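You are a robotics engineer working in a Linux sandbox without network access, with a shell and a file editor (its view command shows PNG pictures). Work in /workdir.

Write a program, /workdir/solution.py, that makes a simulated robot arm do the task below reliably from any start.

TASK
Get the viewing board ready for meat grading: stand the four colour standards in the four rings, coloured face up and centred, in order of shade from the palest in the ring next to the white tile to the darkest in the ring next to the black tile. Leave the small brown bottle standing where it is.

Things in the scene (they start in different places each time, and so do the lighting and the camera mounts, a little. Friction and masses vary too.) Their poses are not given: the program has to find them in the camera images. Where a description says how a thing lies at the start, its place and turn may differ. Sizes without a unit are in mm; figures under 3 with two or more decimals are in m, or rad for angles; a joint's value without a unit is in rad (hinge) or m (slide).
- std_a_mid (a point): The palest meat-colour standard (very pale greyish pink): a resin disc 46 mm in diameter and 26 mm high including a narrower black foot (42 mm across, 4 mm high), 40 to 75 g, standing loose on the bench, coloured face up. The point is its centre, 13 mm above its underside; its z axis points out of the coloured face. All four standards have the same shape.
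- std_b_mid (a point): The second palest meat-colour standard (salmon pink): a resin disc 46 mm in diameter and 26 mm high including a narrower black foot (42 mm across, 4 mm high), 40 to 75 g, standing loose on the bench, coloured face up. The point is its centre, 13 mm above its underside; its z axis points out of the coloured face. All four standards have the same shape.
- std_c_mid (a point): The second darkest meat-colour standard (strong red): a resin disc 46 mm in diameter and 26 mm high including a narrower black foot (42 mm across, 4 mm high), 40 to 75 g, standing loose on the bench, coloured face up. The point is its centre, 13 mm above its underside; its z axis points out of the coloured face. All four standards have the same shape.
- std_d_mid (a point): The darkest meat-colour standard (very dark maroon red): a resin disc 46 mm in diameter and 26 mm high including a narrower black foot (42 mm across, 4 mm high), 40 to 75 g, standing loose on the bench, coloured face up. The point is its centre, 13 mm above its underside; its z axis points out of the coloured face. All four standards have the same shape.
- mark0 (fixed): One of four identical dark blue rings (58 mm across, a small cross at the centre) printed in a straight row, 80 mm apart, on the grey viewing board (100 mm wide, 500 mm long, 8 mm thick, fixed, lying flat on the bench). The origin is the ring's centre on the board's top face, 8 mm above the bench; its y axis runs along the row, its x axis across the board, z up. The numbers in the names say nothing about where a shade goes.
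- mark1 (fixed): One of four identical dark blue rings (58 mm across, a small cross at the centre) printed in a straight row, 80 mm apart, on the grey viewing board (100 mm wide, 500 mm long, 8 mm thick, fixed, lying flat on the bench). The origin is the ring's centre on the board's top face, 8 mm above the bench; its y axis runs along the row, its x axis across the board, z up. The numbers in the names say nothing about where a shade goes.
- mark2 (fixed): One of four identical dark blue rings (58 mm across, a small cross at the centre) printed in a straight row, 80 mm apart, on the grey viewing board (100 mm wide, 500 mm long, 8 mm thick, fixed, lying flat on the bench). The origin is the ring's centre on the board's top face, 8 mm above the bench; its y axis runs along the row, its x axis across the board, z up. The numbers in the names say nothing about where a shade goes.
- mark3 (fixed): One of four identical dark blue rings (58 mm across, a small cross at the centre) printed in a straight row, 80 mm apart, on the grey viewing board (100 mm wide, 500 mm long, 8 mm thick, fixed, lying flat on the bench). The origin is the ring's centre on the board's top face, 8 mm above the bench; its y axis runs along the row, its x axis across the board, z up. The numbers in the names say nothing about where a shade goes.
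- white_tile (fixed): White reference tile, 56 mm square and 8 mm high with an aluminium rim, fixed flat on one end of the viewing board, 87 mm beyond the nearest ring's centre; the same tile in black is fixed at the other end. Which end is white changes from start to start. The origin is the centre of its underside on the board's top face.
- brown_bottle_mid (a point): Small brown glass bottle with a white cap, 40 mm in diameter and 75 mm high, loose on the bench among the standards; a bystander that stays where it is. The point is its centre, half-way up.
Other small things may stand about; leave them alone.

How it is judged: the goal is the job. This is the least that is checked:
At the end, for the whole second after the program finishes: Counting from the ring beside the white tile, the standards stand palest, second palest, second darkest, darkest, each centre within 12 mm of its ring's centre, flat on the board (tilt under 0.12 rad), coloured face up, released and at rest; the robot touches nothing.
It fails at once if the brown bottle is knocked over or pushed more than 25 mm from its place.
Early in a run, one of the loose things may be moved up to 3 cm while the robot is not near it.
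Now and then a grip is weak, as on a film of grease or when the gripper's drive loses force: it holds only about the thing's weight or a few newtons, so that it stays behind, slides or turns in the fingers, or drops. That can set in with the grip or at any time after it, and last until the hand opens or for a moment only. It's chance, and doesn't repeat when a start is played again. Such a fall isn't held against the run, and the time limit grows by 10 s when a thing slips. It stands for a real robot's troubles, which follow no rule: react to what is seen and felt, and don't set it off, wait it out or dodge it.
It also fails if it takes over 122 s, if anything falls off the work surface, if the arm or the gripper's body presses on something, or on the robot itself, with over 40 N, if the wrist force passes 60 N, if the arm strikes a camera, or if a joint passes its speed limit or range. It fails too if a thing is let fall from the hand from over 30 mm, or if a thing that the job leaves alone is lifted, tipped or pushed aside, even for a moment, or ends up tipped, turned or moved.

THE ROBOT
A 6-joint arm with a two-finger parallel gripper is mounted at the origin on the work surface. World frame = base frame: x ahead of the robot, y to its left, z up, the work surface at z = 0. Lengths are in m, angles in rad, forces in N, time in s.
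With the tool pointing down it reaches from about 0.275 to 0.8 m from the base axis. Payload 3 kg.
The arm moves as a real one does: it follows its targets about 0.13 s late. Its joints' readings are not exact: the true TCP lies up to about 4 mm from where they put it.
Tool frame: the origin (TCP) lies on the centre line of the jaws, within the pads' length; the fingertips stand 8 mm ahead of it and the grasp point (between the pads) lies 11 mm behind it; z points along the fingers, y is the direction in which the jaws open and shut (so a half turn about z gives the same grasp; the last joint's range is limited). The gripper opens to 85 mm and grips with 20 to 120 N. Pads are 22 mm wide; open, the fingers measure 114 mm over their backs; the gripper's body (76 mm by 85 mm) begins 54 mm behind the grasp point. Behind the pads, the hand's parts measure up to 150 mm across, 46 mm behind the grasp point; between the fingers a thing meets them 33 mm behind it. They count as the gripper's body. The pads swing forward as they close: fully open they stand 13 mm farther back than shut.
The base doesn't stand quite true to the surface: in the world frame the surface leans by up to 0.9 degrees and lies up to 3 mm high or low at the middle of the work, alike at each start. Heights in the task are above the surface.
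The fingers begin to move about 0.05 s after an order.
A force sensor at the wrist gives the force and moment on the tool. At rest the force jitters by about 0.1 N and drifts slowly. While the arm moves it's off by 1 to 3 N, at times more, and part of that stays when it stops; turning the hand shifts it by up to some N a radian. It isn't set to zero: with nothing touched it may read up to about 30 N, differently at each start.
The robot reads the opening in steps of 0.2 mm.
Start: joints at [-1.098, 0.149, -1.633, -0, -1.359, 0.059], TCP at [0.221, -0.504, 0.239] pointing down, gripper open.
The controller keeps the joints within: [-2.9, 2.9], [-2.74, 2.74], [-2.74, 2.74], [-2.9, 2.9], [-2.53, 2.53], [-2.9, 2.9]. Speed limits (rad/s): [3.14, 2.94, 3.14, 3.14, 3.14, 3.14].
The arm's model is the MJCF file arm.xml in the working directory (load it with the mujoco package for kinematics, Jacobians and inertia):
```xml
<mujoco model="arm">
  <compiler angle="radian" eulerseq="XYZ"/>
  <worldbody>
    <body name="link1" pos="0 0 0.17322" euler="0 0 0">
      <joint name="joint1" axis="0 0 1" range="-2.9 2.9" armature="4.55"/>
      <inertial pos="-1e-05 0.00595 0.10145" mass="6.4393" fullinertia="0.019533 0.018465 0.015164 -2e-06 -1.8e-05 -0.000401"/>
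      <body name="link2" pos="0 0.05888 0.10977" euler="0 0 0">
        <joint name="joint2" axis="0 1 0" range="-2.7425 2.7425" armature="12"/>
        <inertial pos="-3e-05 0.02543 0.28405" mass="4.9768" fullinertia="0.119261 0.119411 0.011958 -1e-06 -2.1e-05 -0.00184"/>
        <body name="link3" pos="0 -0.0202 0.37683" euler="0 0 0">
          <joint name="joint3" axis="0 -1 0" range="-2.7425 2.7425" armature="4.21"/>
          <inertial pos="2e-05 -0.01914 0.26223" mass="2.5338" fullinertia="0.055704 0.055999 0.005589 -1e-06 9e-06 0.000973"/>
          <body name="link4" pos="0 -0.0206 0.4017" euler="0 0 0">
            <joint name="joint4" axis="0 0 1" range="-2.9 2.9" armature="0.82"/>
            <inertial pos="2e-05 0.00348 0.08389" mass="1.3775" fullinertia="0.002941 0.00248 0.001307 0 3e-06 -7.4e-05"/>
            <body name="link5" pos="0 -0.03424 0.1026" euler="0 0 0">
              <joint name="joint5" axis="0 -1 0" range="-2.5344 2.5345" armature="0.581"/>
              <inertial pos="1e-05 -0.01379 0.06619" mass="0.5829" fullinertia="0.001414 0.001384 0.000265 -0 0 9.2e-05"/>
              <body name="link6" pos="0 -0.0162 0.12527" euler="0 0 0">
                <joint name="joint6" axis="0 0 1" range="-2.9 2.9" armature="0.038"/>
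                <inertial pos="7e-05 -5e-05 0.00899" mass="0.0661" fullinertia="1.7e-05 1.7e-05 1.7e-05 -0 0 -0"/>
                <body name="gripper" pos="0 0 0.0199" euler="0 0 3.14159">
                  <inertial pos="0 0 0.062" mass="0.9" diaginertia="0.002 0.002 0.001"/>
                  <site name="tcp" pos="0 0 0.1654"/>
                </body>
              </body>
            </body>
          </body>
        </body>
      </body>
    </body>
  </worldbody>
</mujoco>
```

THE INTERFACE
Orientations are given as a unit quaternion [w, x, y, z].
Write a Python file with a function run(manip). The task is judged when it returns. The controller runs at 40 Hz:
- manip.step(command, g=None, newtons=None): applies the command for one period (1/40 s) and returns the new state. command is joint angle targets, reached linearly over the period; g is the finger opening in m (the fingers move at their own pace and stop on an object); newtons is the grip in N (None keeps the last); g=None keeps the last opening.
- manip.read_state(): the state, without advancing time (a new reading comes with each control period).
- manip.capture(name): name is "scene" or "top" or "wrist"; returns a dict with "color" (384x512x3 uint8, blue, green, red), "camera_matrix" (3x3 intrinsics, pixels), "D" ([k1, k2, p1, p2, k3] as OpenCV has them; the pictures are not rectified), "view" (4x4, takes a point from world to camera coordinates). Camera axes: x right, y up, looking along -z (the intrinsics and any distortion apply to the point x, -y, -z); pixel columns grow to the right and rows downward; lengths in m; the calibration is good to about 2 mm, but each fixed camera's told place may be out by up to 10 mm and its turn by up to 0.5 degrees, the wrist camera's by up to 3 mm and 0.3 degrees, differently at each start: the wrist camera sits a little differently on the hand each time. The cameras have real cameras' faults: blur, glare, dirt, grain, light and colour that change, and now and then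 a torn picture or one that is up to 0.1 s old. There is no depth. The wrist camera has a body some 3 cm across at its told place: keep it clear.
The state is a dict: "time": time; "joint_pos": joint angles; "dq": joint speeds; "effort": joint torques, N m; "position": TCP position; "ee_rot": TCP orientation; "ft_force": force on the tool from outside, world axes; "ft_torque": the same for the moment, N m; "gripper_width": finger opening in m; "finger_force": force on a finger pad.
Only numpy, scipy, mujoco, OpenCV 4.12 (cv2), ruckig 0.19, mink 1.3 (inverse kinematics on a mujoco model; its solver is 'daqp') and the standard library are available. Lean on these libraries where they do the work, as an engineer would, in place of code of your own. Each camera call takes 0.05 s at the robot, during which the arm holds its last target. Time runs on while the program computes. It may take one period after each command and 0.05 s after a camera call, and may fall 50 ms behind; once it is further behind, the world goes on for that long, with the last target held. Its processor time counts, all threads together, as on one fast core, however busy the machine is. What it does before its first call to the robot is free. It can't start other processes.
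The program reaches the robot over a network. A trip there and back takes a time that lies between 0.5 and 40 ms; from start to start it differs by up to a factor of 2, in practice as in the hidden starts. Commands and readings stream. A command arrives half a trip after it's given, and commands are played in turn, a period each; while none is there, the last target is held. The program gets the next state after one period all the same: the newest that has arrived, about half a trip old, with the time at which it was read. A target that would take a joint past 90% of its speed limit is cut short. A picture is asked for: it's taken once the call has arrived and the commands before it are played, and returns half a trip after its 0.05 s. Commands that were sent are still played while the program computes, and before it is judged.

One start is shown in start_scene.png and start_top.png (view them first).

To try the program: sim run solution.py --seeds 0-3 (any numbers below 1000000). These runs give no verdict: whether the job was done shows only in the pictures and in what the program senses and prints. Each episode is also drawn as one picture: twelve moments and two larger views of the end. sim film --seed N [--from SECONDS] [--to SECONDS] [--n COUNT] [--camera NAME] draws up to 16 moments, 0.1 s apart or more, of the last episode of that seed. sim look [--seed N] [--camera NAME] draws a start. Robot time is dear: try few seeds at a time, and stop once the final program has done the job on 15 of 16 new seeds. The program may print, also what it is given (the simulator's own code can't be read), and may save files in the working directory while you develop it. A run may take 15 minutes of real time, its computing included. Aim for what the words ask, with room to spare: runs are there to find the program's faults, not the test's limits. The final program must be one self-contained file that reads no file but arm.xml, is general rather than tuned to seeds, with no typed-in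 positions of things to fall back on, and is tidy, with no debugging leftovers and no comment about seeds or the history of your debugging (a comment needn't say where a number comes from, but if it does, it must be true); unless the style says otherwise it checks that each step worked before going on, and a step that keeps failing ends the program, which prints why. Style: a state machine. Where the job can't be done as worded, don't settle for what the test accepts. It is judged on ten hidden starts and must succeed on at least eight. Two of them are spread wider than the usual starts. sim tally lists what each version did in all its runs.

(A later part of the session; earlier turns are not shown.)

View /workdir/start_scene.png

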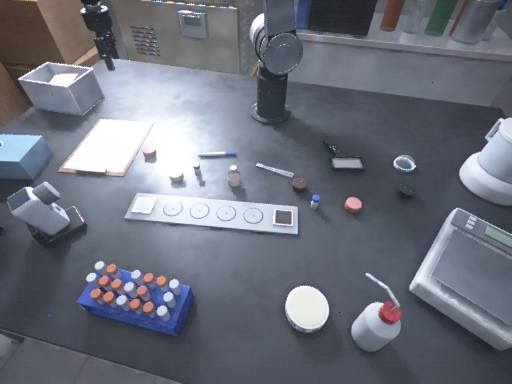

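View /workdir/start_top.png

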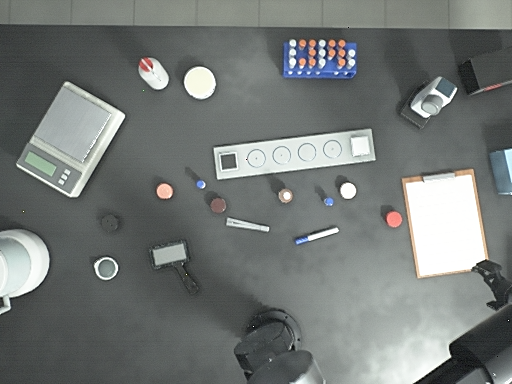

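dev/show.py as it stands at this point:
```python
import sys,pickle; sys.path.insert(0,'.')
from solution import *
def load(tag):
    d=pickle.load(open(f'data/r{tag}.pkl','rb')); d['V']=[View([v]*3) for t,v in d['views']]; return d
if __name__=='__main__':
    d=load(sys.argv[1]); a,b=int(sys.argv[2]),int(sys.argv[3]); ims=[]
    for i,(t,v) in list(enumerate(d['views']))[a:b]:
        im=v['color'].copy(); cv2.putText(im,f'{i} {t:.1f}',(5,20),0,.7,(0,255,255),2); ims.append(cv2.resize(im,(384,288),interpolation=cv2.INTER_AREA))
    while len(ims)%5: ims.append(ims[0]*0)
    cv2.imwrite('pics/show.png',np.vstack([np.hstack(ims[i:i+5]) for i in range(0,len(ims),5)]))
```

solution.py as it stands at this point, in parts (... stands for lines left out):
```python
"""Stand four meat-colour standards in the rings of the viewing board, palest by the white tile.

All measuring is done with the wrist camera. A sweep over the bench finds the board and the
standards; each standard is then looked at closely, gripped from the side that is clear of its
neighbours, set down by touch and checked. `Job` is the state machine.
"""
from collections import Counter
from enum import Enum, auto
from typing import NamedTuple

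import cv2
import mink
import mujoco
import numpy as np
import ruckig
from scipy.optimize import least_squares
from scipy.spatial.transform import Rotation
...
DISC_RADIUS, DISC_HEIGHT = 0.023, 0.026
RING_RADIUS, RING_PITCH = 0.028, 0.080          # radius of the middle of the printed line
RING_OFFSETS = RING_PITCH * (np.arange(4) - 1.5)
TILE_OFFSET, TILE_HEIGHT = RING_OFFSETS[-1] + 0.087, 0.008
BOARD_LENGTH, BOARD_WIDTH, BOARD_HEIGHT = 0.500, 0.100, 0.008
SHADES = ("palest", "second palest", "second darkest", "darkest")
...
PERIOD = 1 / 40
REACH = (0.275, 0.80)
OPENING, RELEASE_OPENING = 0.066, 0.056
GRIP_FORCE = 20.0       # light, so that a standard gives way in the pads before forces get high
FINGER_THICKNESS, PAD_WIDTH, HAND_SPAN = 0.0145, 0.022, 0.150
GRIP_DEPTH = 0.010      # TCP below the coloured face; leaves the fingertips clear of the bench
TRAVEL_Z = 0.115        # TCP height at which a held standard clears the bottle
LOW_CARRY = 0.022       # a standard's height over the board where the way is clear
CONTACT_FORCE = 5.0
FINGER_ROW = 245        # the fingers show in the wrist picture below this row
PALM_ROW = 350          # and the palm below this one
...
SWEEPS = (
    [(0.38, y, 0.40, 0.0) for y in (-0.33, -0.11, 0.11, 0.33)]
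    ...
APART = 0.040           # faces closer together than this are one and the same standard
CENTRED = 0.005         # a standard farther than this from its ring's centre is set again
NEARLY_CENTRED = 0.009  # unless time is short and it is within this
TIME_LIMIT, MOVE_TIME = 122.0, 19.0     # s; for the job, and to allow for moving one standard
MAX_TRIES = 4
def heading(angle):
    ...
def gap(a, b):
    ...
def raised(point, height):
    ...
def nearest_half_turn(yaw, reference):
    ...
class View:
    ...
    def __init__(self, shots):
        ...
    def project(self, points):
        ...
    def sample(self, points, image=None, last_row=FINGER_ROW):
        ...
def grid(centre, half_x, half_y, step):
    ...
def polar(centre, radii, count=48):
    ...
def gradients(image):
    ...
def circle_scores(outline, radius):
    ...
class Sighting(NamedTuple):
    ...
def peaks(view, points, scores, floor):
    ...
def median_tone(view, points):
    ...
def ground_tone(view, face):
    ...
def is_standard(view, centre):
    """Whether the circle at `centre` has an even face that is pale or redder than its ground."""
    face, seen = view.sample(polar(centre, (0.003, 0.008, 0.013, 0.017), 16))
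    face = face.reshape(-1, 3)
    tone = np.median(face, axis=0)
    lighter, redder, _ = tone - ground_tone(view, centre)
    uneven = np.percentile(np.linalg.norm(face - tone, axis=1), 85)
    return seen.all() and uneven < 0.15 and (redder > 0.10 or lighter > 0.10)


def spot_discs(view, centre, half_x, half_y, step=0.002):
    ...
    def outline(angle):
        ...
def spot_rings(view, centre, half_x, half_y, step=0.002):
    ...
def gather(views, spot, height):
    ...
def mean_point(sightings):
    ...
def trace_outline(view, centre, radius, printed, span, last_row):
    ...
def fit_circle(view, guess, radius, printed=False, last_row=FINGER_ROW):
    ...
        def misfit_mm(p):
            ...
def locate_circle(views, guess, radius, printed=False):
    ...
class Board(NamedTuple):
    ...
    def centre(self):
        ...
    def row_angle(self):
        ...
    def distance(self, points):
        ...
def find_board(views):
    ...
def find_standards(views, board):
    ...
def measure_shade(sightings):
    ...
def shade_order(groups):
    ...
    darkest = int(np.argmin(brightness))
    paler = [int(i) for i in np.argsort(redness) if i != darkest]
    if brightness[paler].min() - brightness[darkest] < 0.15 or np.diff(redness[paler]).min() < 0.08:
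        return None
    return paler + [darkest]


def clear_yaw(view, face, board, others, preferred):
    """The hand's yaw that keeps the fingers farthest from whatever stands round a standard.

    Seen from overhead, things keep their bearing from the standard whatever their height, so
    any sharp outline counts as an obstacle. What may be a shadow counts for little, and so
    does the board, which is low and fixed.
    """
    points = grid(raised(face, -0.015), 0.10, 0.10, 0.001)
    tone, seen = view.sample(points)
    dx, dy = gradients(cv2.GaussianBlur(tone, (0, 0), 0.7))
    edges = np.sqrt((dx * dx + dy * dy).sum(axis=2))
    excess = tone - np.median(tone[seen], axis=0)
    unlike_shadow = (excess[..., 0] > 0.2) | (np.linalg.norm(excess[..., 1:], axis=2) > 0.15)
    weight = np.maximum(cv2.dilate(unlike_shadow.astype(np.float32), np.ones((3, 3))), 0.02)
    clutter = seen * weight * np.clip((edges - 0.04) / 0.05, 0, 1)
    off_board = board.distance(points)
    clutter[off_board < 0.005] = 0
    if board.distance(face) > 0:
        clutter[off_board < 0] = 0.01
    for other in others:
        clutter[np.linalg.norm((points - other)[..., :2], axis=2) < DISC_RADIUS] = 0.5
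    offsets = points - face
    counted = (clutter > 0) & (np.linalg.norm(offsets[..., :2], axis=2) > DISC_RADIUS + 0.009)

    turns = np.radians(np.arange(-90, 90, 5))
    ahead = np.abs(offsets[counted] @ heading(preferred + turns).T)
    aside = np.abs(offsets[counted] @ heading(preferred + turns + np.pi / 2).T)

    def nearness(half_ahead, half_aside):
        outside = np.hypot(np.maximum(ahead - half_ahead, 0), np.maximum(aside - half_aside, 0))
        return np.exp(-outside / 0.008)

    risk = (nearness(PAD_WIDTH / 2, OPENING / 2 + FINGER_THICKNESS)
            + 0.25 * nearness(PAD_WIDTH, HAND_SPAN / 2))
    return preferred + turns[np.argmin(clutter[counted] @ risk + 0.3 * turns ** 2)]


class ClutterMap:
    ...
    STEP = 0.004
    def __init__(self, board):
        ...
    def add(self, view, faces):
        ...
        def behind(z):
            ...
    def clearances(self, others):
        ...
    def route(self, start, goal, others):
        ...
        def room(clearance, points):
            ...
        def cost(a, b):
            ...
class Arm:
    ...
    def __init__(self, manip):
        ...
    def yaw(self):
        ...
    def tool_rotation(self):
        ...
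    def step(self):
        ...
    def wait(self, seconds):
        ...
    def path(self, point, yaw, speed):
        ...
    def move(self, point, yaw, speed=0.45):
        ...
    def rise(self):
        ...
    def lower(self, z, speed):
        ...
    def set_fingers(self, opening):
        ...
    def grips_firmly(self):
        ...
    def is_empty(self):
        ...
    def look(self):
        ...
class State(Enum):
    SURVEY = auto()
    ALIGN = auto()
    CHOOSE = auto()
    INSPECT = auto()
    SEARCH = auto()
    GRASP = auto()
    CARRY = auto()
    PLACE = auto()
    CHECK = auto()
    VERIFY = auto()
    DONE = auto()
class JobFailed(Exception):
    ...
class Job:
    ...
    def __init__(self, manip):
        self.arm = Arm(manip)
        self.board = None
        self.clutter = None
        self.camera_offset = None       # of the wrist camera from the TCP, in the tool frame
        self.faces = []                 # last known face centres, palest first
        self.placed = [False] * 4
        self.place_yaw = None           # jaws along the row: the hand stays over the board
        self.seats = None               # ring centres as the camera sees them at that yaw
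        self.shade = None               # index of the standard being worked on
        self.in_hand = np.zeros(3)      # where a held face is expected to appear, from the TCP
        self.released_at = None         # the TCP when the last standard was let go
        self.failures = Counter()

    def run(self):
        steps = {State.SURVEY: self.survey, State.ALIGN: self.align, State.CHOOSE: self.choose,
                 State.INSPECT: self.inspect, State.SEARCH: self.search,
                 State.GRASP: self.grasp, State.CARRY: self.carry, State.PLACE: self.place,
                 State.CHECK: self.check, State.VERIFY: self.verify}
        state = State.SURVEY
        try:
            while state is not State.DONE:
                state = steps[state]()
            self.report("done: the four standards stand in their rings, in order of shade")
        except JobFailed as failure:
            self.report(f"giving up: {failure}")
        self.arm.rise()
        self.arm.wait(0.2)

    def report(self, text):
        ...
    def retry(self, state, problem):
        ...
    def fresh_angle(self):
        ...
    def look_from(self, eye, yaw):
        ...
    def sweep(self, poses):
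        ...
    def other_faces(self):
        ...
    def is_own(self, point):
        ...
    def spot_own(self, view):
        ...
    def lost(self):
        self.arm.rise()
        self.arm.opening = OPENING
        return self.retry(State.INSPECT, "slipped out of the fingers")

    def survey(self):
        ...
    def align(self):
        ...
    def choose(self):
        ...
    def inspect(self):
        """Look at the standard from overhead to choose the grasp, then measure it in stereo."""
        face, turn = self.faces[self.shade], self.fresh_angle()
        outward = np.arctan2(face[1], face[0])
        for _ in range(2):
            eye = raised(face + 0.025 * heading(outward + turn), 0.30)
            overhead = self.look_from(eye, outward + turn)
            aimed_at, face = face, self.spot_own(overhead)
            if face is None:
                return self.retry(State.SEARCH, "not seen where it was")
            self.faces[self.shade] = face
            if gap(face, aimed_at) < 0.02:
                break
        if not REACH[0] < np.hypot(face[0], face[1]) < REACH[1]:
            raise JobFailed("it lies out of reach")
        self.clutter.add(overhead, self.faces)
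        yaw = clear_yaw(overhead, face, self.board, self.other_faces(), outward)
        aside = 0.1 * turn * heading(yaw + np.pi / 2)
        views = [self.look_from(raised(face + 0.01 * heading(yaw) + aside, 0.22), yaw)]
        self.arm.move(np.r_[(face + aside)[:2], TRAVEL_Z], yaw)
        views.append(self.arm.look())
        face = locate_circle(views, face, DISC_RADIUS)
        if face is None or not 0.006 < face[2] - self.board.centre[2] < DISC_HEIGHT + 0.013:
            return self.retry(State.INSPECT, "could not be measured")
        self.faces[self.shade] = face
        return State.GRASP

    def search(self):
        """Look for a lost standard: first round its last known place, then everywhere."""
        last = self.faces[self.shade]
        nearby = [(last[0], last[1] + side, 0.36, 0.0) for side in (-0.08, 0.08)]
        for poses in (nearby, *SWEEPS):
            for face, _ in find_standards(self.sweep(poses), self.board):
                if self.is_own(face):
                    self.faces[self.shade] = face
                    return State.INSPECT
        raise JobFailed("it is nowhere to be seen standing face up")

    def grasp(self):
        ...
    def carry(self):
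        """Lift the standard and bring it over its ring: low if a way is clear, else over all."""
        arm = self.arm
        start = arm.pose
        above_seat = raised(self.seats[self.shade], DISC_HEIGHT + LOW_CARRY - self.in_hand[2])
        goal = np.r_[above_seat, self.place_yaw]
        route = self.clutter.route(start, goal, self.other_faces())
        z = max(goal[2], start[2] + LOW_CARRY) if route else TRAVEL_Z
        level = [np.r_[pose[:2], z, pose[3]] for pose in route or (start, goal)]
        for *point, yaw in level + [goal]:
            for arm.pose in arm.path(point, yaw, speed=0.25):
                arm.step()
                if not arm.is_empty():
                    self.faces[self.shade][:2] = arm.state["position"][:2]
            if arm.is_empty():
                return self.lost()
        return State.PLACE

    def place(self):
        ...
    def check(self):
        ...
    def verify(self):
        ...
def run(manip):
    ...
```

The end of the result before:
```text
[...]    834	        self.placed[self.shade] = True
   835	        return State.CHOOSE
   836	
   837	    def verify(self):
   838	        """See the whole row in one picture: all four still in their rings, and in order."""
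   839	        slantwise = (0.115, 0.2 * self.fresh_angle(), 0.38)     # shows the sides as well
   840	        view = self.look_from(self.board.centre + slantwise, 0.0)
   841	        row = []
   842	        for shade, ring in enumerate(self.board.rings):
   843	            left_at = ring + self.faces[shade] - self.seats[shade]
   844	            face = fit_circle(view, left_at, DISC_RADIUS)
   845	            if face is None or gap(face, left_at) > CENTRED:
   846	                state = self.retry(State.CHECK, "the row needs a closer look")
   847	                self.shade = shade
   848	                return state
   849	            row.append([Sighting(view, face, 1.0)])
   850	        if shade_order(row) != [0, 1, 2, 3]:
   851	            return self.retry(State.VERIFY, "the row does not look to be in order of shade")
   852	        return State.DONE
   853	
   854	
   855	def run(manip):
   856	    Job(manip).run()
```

```bash
cd /workdir; cat > dev/t11.py <<'E'
import sys; sys.path.insert(0,'dev')
from show import *
import solution as S
np.set_printoptions(precision=2,suppress=True,linewidth=200)
S.is_standard=lambda v,c:True
for tag in sys.argv[1:]:
    V=load(tag)['V']; b=find_board(V[:7]); out=[]
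    for v in V[7:]:
        k=min(range(4),key=lambda i:gap(b.rings[i],v.eye))
        if v.eye[2]<.3 and v.eye[2]>.22 and gap(b.rings[k],v.eye)<.022:
            for s in spot_discs(v,raised(b.rings[k],.026),.045,.045)[:1]:
                f,_=v.sample(polar(s.point,(.003,.008,.013,.017),16)); f=f.reshape(-1,3); t=np.median(f,0)
                out.append(f'{k}: {s.score:.2f} {(t-ground_tone(v,s.point))[:2]} u{np.percentile(np.linalg.norm(f-t,axis=1),85):.2f}')
    print(sorted(out))
E
python dev/t11.py $(cat dev/tags2 dev/tags)
```

```text
['0: 0.89 [0.2  0.12] u0.04', '1: 0.95 [0.01 0.47] u0.04', '2: 0.98 [-0.32  1.05] u0.07', '3: 0.90 [-0.66  0.39] u0.06']
['0: 0.95 [0.26 0.13] u0.03', '1: 0.96 [0.05 0.53] u0.04', '2: 0.98 [-0.3   1.02] u0.07', '3: 0.89 [-0.63  0.36] u0.06', '3: 0.89 [-0.64  0.36] u0.05']
['0: 0.93 [0.18 0.07] u0.01', '1: 0.94 [0.02 0.38] u0.01', '2: 0.97 [-0.28  0.93] u0.07', '3: 0.91 [-0.57  0.33] u0.04']
['0: 0.95 [0.22 0.11] u0.02', '1: 0.96 [0.05 0.48] u0.02', '2: 0.98 [-0.32  1.08] u0.05', '3: 0.94 [-0.62  0.36] u0.05']
['0: 0.91 [0.22 0.14] u0.02', '1: 0.90 [-0.02 -0.  ] u0.08', '1: 0.95 [0.   0.54] u0.03', '2: 0.96 [-0.3   1.08] u0.04', '3: 0.85 [-0.62  0.36] u0.05']
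['0: 0.93 [0.17 0.04] u0.01', '1: 0.87 [0.02 0.  ] u0.06', '1: 0.92 [-0.01  0.26] u0.03', '2: 0.95 [-0.32  0.9 ] u0.04', '3: 0.86 [-0.59  0.32] u0.09']
['0: 0.95 [0.2  0.11] u0.01', '1: 0.95 [0.01 0.52] u0.02', '2: 0.88 [ 0.02 -0.  ] u0.06', '2: 0.96 [-0.26  1.08] u0.06', '3: 0.86 [ 0.03 -0.  ] u0.06', '3: 0.91 [-0.69  0.41] u0.07']
['0: 0.94 [0.26 0.13] u0.01', '1: 0.96 [0.08 0.53] u0.03', '2: 0.98 [-0.36  1.13] u0.06', '3: 0.93 [-0.74  0.42] u0.06']
['0: 0.94 [0.25 0.14] u0.02', '1: 0.96 [0.08 0.52] u0.02', '2: 0.97 [-0.33  1.06] u0.06', '3: 0.89 [-0.59  0.33] u0.04']
['0: 0.90 [0.22 0.13] u0.01', '1: 0.96 [0.05 0.53] u0.02', '2: 0.98 [-0.29  1.01] u0.06', '3: 0.91 [-0.59  0.34] u0.04']
['0: 0.86 [0.04 0.  ] u0.05', '0: 0.90 [0.21 0.05] u0.01', '2: 0.96 [-0.34  0.95] u0.07']
[]
['0: 0.95 [0.21 0.09] u0.01', '1: 0.96 [0.04 0.43] u0.02', '2: 0.96 [-0.11  0.65] u0.12', '3: 0.83 [-0.41  0.15] u0.10']
['0: 0.93 [0.21 0.09] u0.01', '1: 0.94 [0.01 0.38] u0.03', '2: 0.96 [-0.25  0.8 ] u0.07', '3: 0.88 [-0.56  0.3 ] u0.04']
['0: 0.94 [0.1  0.06] u0.00', '1: 0.95 [0.02 0.38] u0.03', '2: 0.98 [-0.3   0.93] u0.05', '3: 0.92 [-0.62  0.34] u0.05']
```

```bash
cd /workdir; python - <<'E'
s=open('solution.py').read()
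def rep(a,b):
    global s
    assert s.count(a)==1,(s.count(a),a)
    s=s.replace(a,b)
rep("uneven < 0.15 and (redder > 0.10 or lighter > 0.10)","uneven < 0.2 and (redder > 0.10 or lighter + redder > 0.08)")
rep("last[1] + side, 0.36, 0.0)","last[1] + side, 0.30, 0.0)")
rep("neighbours, set down by touch and checked. `Job` is the state machine.","neighbours, carried low round the clutter where there is room, set down by touch and checked.\n`Job` is the state machine.")
rep("        self.failures = Counter()\n","        self.bumps = []                 # where a finger met something on its way down\n        self.failures = Counter()\n")
rep("self.board, self.other_faces(), outward)","self.board, self.other_faces() + self.bumps, outward)")
rep('''            arm.rise()
            return self.retry(State.INSPECT, "the fingers met''','''            self.bumps += [face + side * heading(arm.yaw + np.pi / 2) for side in (-0.06, 0.06)]
            arm.rise()
            return self.retry(State.INSPECT, "the fingers met''')
rep("def clear_yaw(view, face, board, others, preferred)","def clear_yaw(view, face, board, obstacles, preferred)")
rep('''    for other in others:
        clutter[np.linalg.norm((points - other)''','''    for obstacle in obstacles:
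        clutter[np.linalg.norm((points - obstacle)''')
rep("does the board, which is low and fixed.\n","does the board, which is low and fixed. `obstacles` are places already known to be taken.\n")
rep('''        """Lift the standard and bring it over its ring: low if a way is clear, else over all."""''','''        """Lift the standard and bring it over its ring.

        It goes low where a way is clear, so that it stays face up if it drops, else over all.
        """''')
open('solution.py','w').write(s)
E
awk 'length>100{print FNR}' solution.py; grep -n "print(" solution.py; python -c "import solution"; sim run solution.py --seeds 100-103
```

```text
631:        print(f"[{self.arm.state['time']:5.1f} s] {subject}{text}")
seed 100: ran (74.45 s, 0.28 s of it while the program computed)
  peaks (forces smoothed over 0.04 s; joint_speed as a share of its limit): {'wrist_N': 13.01, 'joint_speed': 0.54}
  printed:
    [ 26.9 s] darkest standard: stands 1.0 mm from its ring's centre
    [ 40.3 s] second palest standard: stands 0.9 mm from its ring's centre
    [ 55.8 s] palest standard: stands 0.6 mm from its ring's centre
    [ 71.3 s] second darkest standard: stands 1.1 mm from its ring's centre
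    [ 72.7 s] done: the four standards stand in their rings, in order of shade
seed 101: ran (87.13 s, 0.32 s of it while the program computed)
  peaks (forces smoothed over 0.04 s; joint_speed as a share of its limit): {'wrist_N': 13.58, 'joint_speed': 0.57}
  printed:
    [ 27.3 s] second palest standard: stands 0.9 mm from its ring's centre
    [ 37.9 s] second darkest standard: slipped out of the fingers
    [ 53.7 s] second darkest standard: stands 0.8 mm from its ring's centre
    [ 67.6 s] darkest standard: stands 1.0 mm from its ring's centre
    [ 84.1 s] palest standard: stands 0.5 mm from its ring's centre
    [ 85.4 s] done: the four standards stand in their rings, in order of shade
seed 102: ran (74.07 s, 0.34 s of it while the program computed)
  peaks (forces smoothed over 0.04 s; joint_speed as a share of its limit): {'wrist_N': 14.03, 'joint_speed': 0.61}
  printed:
    [ 27.5 s] darkest standard: stands 1.4 mm from its ring's centre
    [ 41.9 s] second palest standard: stands 0.3 mm from its ring's centre
    [ 56.1 s] second darkest standard: stands 0.3 mm from its ring's centre
    [ 71.0 s] palest standard: stands 0.6 mm from its ring's centre
    [ 72.4 s] done: the four standards stand in their rings, in order of shade
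seed 103: ran (75.6 s, 0.27 s of it while the program computed)
  peaks (forces smoothed over 0.04 s; joint_speed as a share of its limit): {'wrist_N': 12.44, 'joint_speed': 0.55}
  printed:
    [ 26.3 s] second palest standard: stands 0.5 mm from its ring's centre
    [ 40.9 s] second darkest standard: stands 2.0 mm from its ring's centre
    [ 55.9 s] palest standard: stands 1.1 mm from its ring's centre
    [ 72.5 s] darkest standard: stands 0.8 mm from its ring's centre
    [ 73.9 s] done: the four standards stand in their rings, in order of shade
seed 100 drawn, picture: /workdir/pics/film_39_100.png
seed 101 drawn, picture: /workdir/pics/film_39_101.png
seed 102 drawn, picture: /workdir/pics/film_39_102.png
seed 103 drawn, picture: /workdir/pics/film_39_103.png
4 run
```

```bash
cd /workdir; sim film --seed 100 --from 0 --to 200 --n 2 --camera scene; sim film --seed 100 --from 0 --to 74 --n 4 --camera top; ls -t pics | head -3; python -c "
import cv2,glob,os
for f in sorted(glob.glob('pics/*'),key=os.path.getmtime)[-2:]: print(f,cv2.imread(f).shape)"
```

View /workdir/pics/film_39_101.png

```text
picture: /workdir/pics/part_0_100.png
picture: /workdir/pics/part_1_100.png
part_1_100.png
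part_0_100.png
film_39_103.png
pics/part_0_100.png (450, 1200, 3)
pics/part_1_100.png (900, 1200, 3)
```

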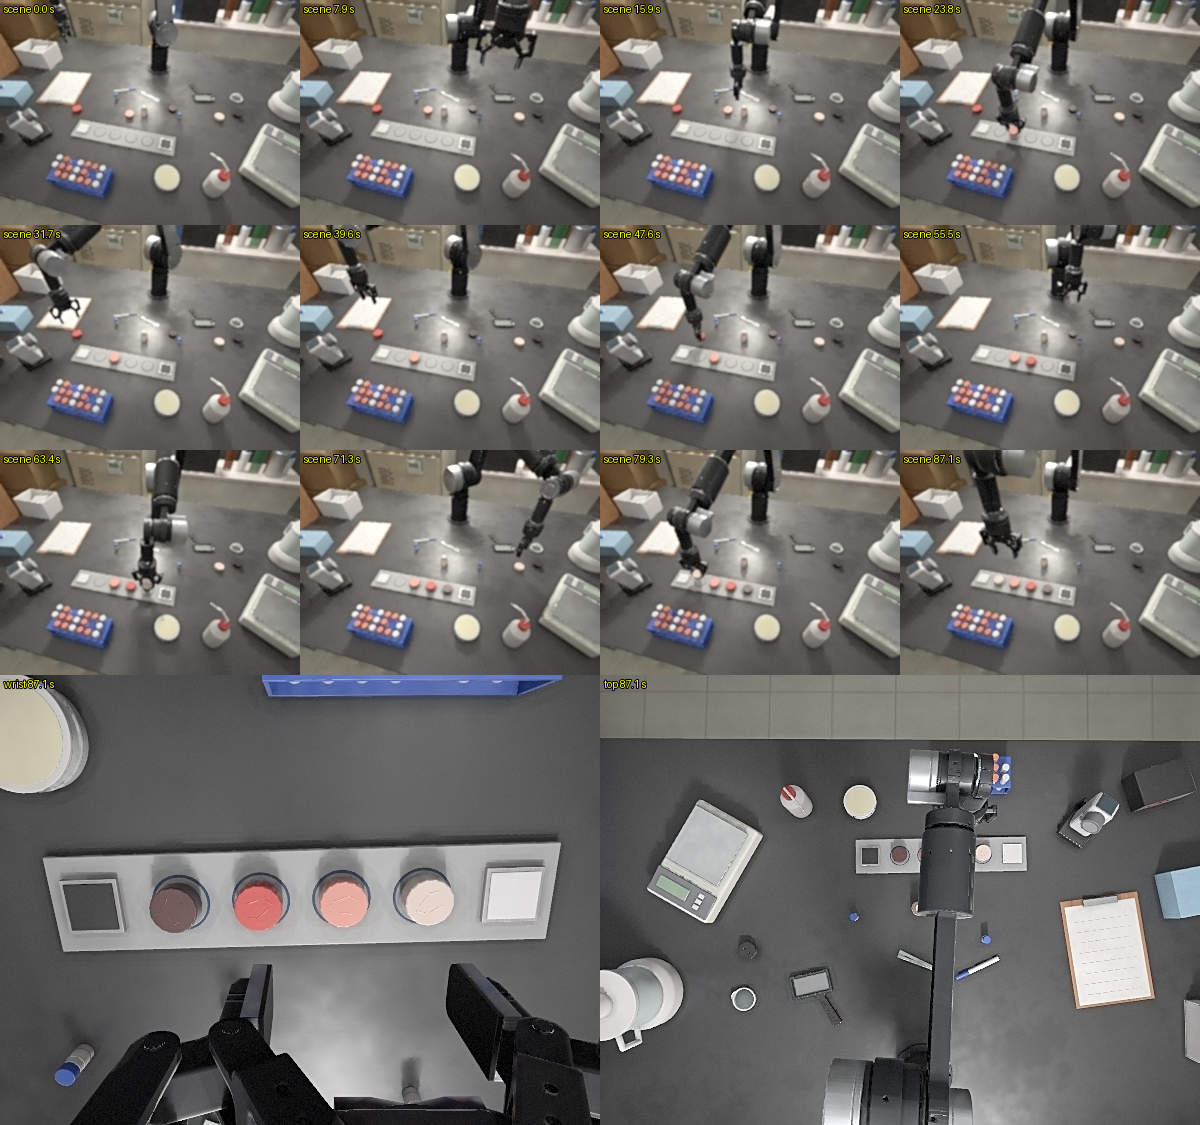

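```bash
cd /workdir; for r in 104-107 108-111 112-115; do sim run solution.py --seeds $r | tee -a dev/final.log | grep -v "printed:\|drawn"; if grep -q "giving up\|stopped" dev/final.log; then break; fi; done
```

```text
seed 104: ran (74.05 s, 0.39 s of it while the program computed)
  peaks (forces smoothed over 0.04 s; joint_speed as a share of its limit): {'wrist_N': 13.12, 'joint_speed': 0.55}
    [ 27.4 s] darkest standard: stands 2.3 mm from its ring's centre
    [ 40.8 s] second palest standard: stands 0.3 mm from its ring's centre
    [ 56.7 s] second darkest standard: stands 1.0 mm from its ring's centre
    [ 71.0 s] palest standard: stands 0.8 mm from its ring's centre
    [ 72.4 s] done: the four standards stand in their rings, in order of shade
seed 105: ran (73.27 s, 0.42 s of it while the program computed)
  peaks (forces smoothed over 0.04 s; joint_speed as a share of its limit): {'wrist_N': 11.17, 'joint_speed': 0.54}
    [ 26.3 s] darkest standard: stands 2.0 mm from its ring's centre
    [ 40.9 s] second palest standard: stands 0.9 mm from its ring's centre
    [ 55.6 s] second darkest standard: stands 0.8 mm from its ring's centre
    [ 70.2 s] palest standard: stands 0.7 mm from its ring's centre
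    [ 71.6 s] done: the four standards stand in their rings, in order of shade
seed 106: ran (74.95 s, 0.28 s of it while the program computed)
  peaks (forces smoothed over 0.04 s; joint_speed as a share of its limit): {'wrist_N': 14.79, 'joint_speed': 0.56}
    [ 26.1 s] palest standard: stands 0.5 mm from its ring's centre
    [ 41.3 s] second darkest standard: stands 0.8 mm from its ring's centre
    [ 57.1 s] second palest standard: stands 1.3 mm from its ring's centre
    [ 71.9 s] darkest standard: stands 1.9 mm from its ring's centre
    [ 73.3 s] done: the four standards stand in their rings, in order of shade
seed 107: ran (73.35 s, 0.31 s of it while the program computed)
  peaks (forces smoothed over 0.04 s; joint_speed as a share of its limit): {'wrist_N': 13.22, 'joint_speed': 0.53}
    [ 26.7 s] palest standard: stands 0.8 mm from its ring's centre
    [ 41.1 s] second palest standard: stands 0.5 mm from its ring's centre
    [ 55.3 s] second darkest standard: stands 0.4 mm from its ring's centre
    [ 70.3 s] darkest standard: stands 1.5 mm from its ring's centre
    [ 71.7 s] done: the four standards stand in their rings, in order of shade
4 run
seed 108: ran (84.31 s, 0.56 s of it while the program computed)
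  peaks (forces smoothed over 0.04 s; joint_speed as a share of its limit): {'wrist_N': 12.12, 'joint_speed': 0.55}
    [ 26.4 s] darkest standard: stands 1.0 mm from its ring's centre
    [ 35.9 s] palest standard: slipped out of the fingers
    [ 50.5 s] palest standard: stands 0.3 mm from its ring's centre
    [ 64.6 s] second darkest standard: stands 1.6 mm from its ring's centre
    [ 81.2 s] second palest standard: stands 0.7 mm from its ring's centre
    [ 82.6 s] done: the four standards stand in their rings, in order of shade
seed 109: ran (74.35 s, 0.42 s of it while the program computed)
  peaks (forces smoothed over 0.04 s; joint_speed as a share of its limit): {'wrist_N': 13.1, 'joint_speed': 0.57}
    [ 26.7 s] darkest standard: stands 1.7 mm from its ring's centre
    [ 41.9 s] second darkest standard: stands 0.8 mm from its ring's centre
    [ 55.8 s] second palest standard: stands 0.9 mm from its ring's centre
    [ 71.3 s] palest standard: stands 1.0 mm from its ring's centre
    [ 72.7 s] done: the four standards stand in their rings, in order of shade
seed 110: ran (75.18 s, 0.44 s of it while the program computed)
  peaks (forces smoothed over 0.04 s; joint_speed as a share of its limit): {'wrist_N': 25.09, 'joint_speed': 0.58}
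    [ 27.2 s] second palest standard: stands 1.0 mm from its ring's centre
    [ 40.1 s] darkest standard: stands 1.2 mm from its ring's centre
    [ 55.7 s] palest standard: stands 1.0 mm from its ring's centre
    [ 72.1 s] second darkest standard: stands 0.9 mm from its ring's centre
    [ 73.5 s] done: the four standards stand in their rings, in order of shade
seed 111: ran (76.76 s, 0.47 s of it while the program computed)
  peaks (forces smoothed over 0.04 s; joint_speed as a share of its limit): {'wrist_N': 11.84, 'joint_speed': 0.57}
    [ 27.7 s] palest standard: stands 1.5 mm from its ring's centre
    [ 43.0 s] darkest standard: stands 0.7 mm from its ring's centre
    [ 58.2 s] second palest standard: stands 0.8 mm from its ring's centre
    [ 73.7 s] second darkest standard: stands 1.2 mm from its ring's centre
    [ 75.1 s] done: the four standards stand in their rings, in order of shade
4 run
seed 112: ran (75.95 s, 0.33 s of it while the program computed)
  peaks (forces smoothed over 0.04 s; joint_speed as a share of its limit): {'wrist_N': 15.65, 'joint_speed': 0.56}
    [ 26.4 s] second palest standard: stands 0.5 mm from its ring's centre
    [ 40.6 s] palest standard: stands 2.9 mm from its ring's centre
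    [ 56.1 s] darkest standard: stands 0.7 mm from its ring's centre
    [ 72.9 s] second darkest standard: stands 2.0 mm from its ring's centre
    [ 74.3 s] done: the four standards stand in their rings, in order of shade
seed 113: ran (72.0 s, 0.44 s of it while the program computed)
  peaks (forces smoothed over 0.04 s; joint_speed as a share of its limit): {'wrist_N': 16.83, 'joint_speed': 0.57}
    [ 27.1 s] second palest standard: stands 2.0 mm from its ring's centre
    [ 40.9 s] palest standard: stands 0.6 mm from its ring's centre
    [ 55.0 s] darkest standard: stands 1.8 mm from its ring's centre
    [ 68.9 s] second darkest standard: stands 1.1 mm from its ring's centre
    [ 70.3 s] done: the four standards stand in their rings, in order of shade
seed 114: ran (72.28 s, 0.34 s of it while the program computed)
  peaks (forces smoothed over 0.04 s; joint_speed as a share of its limit): {'wrist_N': 11.31, 'joint_speed': 0.51}
    [ 26.2 s] palest standard: stands 0.6 mm from its ring's centre
    [ 40.6 s] second darkest standard: stands 1.5 mm from its ring's centre
    [ 54.5 s] darkest standard: stands 0.6 mm from its ring's centre
    [ 69.2 s] second palest standard: stands 0.8 mm from its ring's centre
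    [ 70.6 s] done: the four standards stand in their rings, in order of shade
seed 115: ran (74.64 s, 0.33 s of it while the program computed)
  peaks (forces smoothed over 0.04 s; joint_speed as a share of its limit): {'wrist_N': 14.24, 'joint_speed': 0.56}
    [ 26.7 s] second palest standard: stands 1.3 mm from its ring's centre
    [ 41.6 s] second darkest standard: stands 1.4 mm from its ring's centre
    [ 56.9 s] darkest standard: stands 1.7 mm from its ring's centre
    [ 71.5 s] palest standard: stands 0.9 mm from its ring's centre
    [ 72.9 s] done: the four standards stand in their rings, in order of shade
4 run
```

```bash
cd /workdir; for s in $(seq 100 115); do sim film --seed $s --from 0 --to 200 --n 2 --camera scene | awk '{print $2}'; done > dev/parts; python - <<'E'
import cv2,numpy as np,glob
T=[];W=[]
for s,f in zip(range(100,116),open('dev/parts').read().split()):
    im=cv2.imread(f); a,b=im[130:330,70:530],im[130:330,670:1130]
    g=lambda x:cv2.GaussianBlur(x.astype('f4'),(0,0),.8)
    d=g(b)-g(a); d-=cv2.GaussianBlur(d,(0,0),8)
    t=np.hstack([b,np.clip(128+3*d,0,255).astype('u1')]); cv2.putText(t,str(s),(3,16),0,.55,(0,255,255),2); T.append(t)
    w=cv2.imread(sorted(glob.glob(f'pics/film_*_{s}.png'))[-1])[675+130:675+320,:600].copy(); cv2.putText(w,str(s),(3,16),0,.55,(0,255,255),2); W.append(cv2.resize(w,(480,152),interpolation=cv2.INTER_AREA))
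cv2.imwrite('pics/diff.png',np.vstack([np.hstack(T[i:i+2]) for i in range(0,16,2)]))
cv2.imwrite('pics/ends.png',np.vstack([np.hstack(W[i:i+4]) for i in range(0,16,4)]))
E
sim tally solution.py
```

View /workdir/pics/diff.png

View /workdir/pics/ends.png

```text
version 1, dev/grab.py: 12 runs, on seeds 0-11; peak wrist force 0 N, highest fall 0 mm, largest shift of a thing to be left alone 0 mm
version 2, dev/survey.py: 6 runs, on seeds 4-6,9-11; peak wrist force 2 N, highest fall 0 mm, largest shift of a thing to be left alone 0 mm
version 3, dev/trial.py: 1 runs, on seeds 6; peak wrist force 22 N, highest fall 0 mm, largest shift of a thing to be left alone 0 mm
version 4, dev/trial.py: 3 runs, on seeds 6,9,11; peak wrist force 22 N, highest fall 0 mm, largest shift of a thing to be left alone 0 mm
version 5, dev/trial.py: 3 runs, on seeds 20-22; peak wrist force 16 N, highest fall 0 mm, largest shift of a thing to be left alone 0 mm
version 6, dev/trial_drop.py: 3 runs, on seeds 30-32; peak wrist force 13 N, highest fall 87 mm, largest shift of a thing to be left alone 0 mm
version 7, dev/trial_drop.py: 3 runs, on seeds 30-32; peak wrist force 18 N, highest fall 57 mm, largest shift of a thing to be left alone 0 mm
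version 8, dev/trial.py: 4 runs, on seeds 40-43; peak wrist force 27 N, highest fall 0 mm, largest shift of a thing to be left alone 0 mm
version 9, solution.py as it stands: 16 runs, on seeds 100-115; peak wrist force 25 N, highest fall 0 mm, largest shift of a thing to be left alone 0 mm
```

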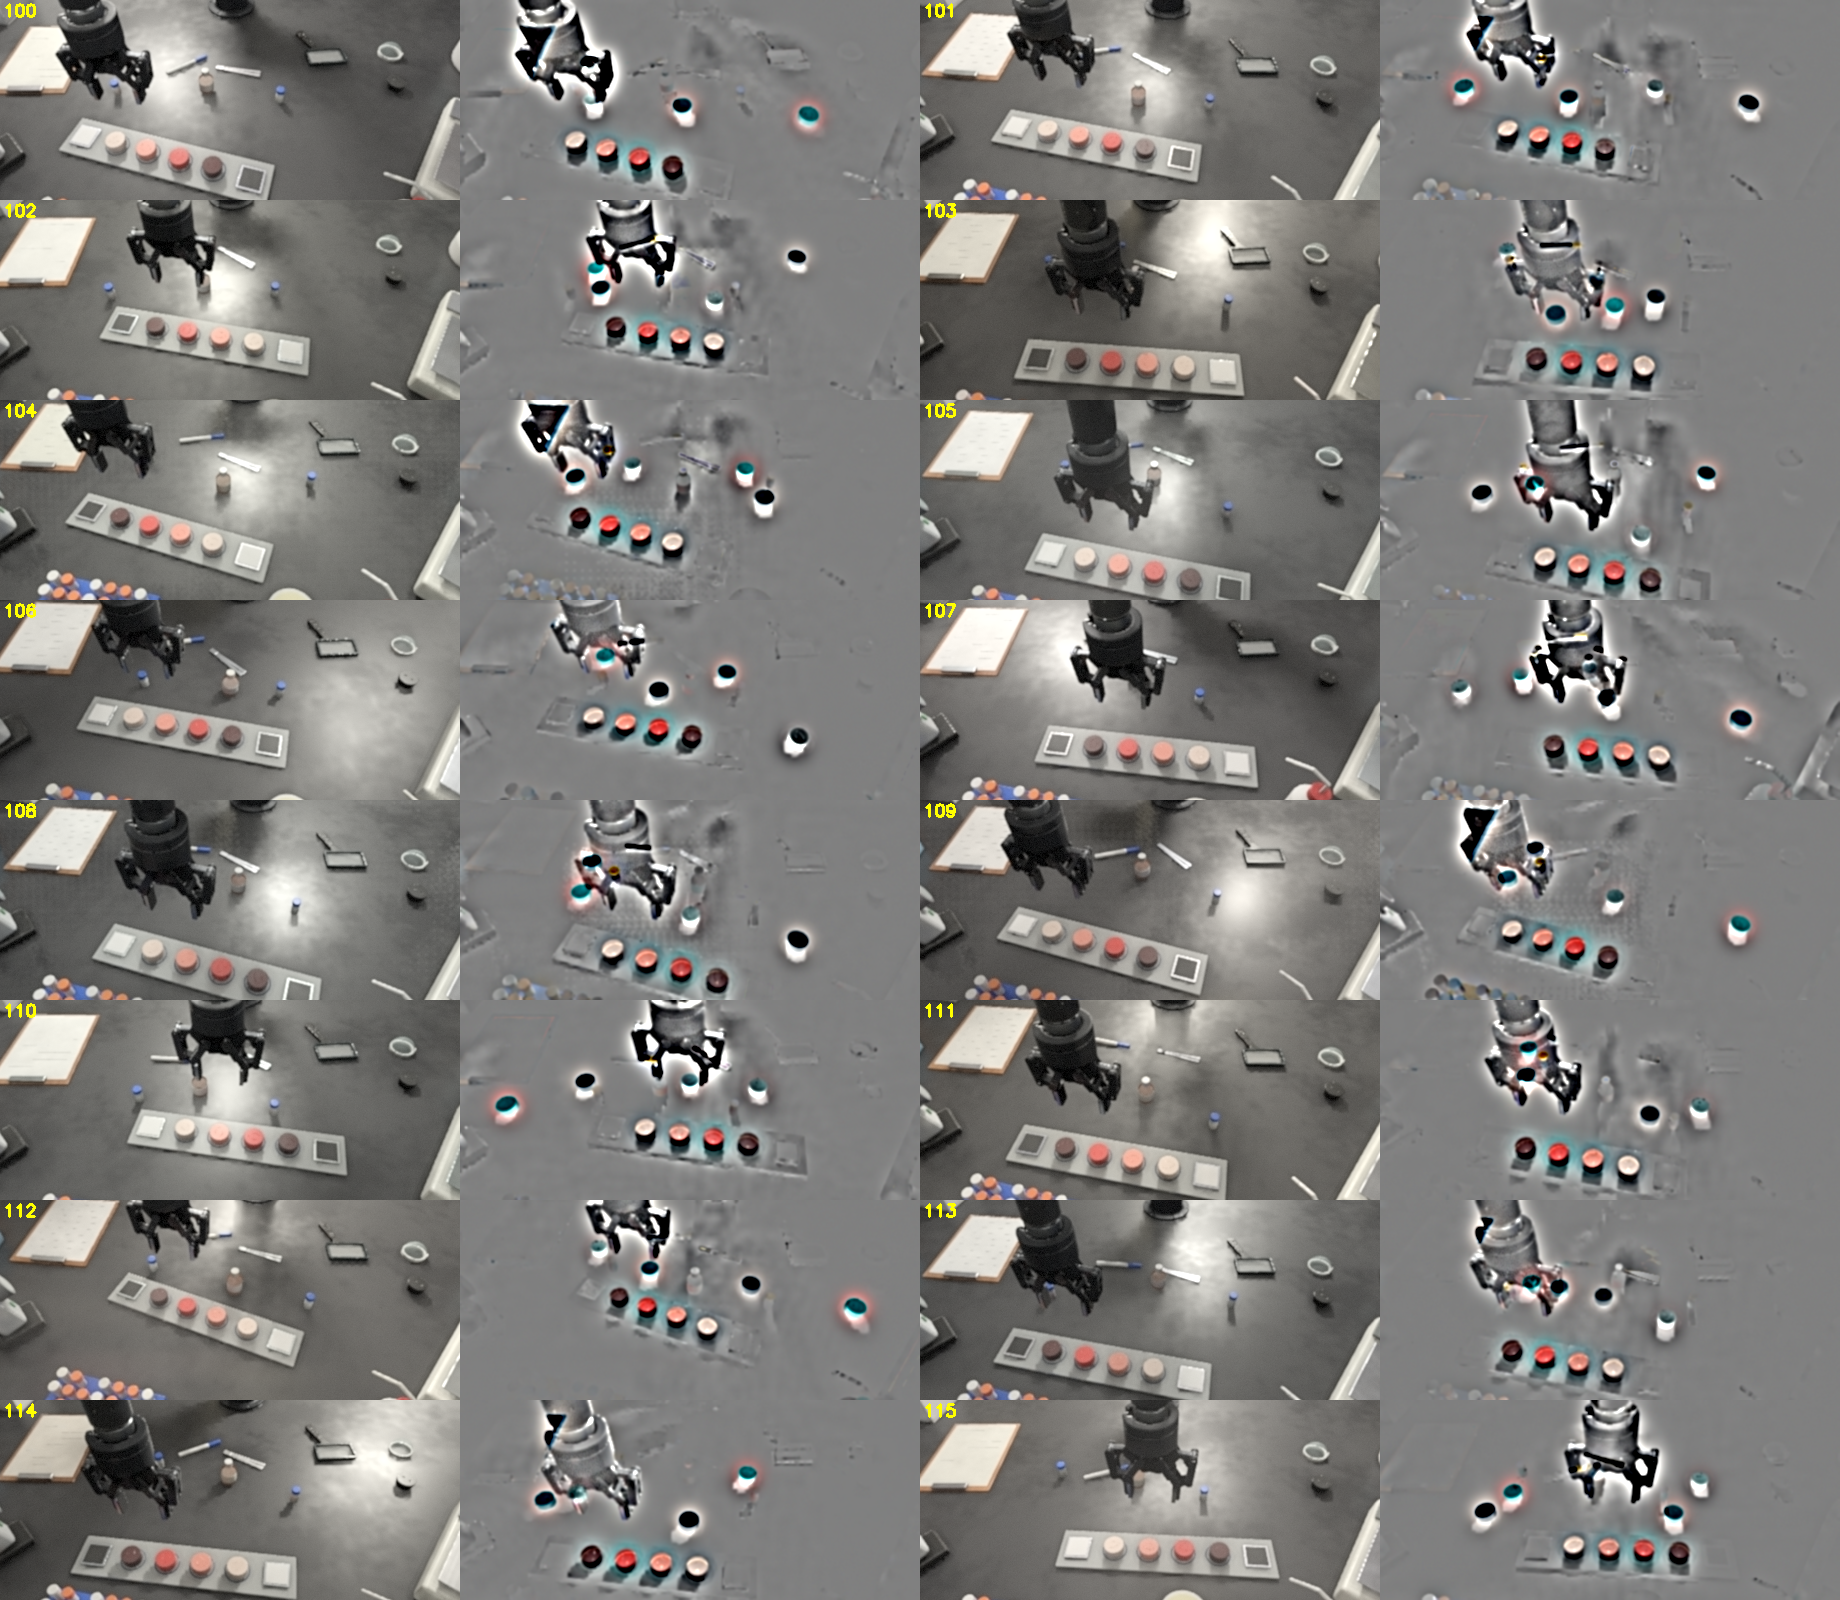

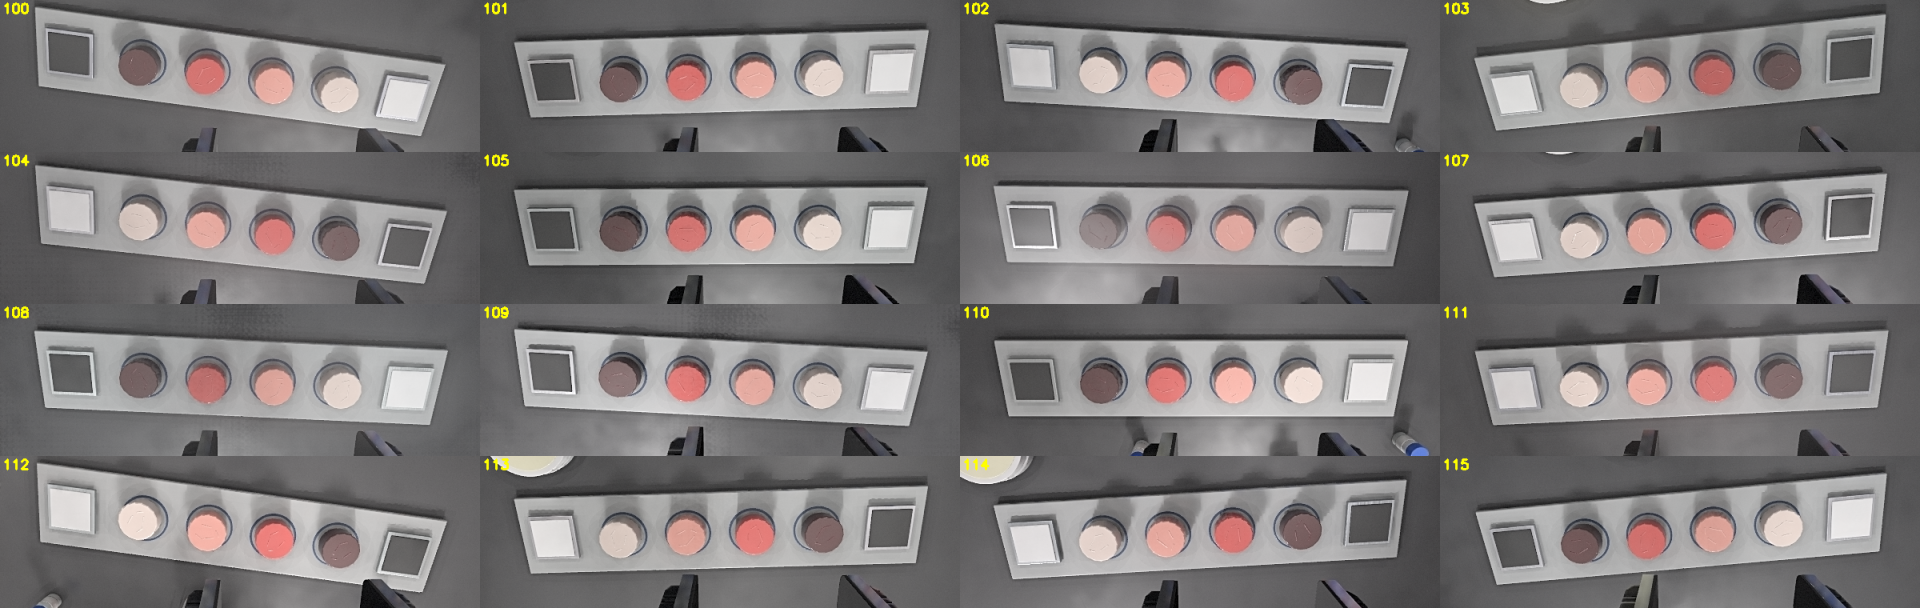

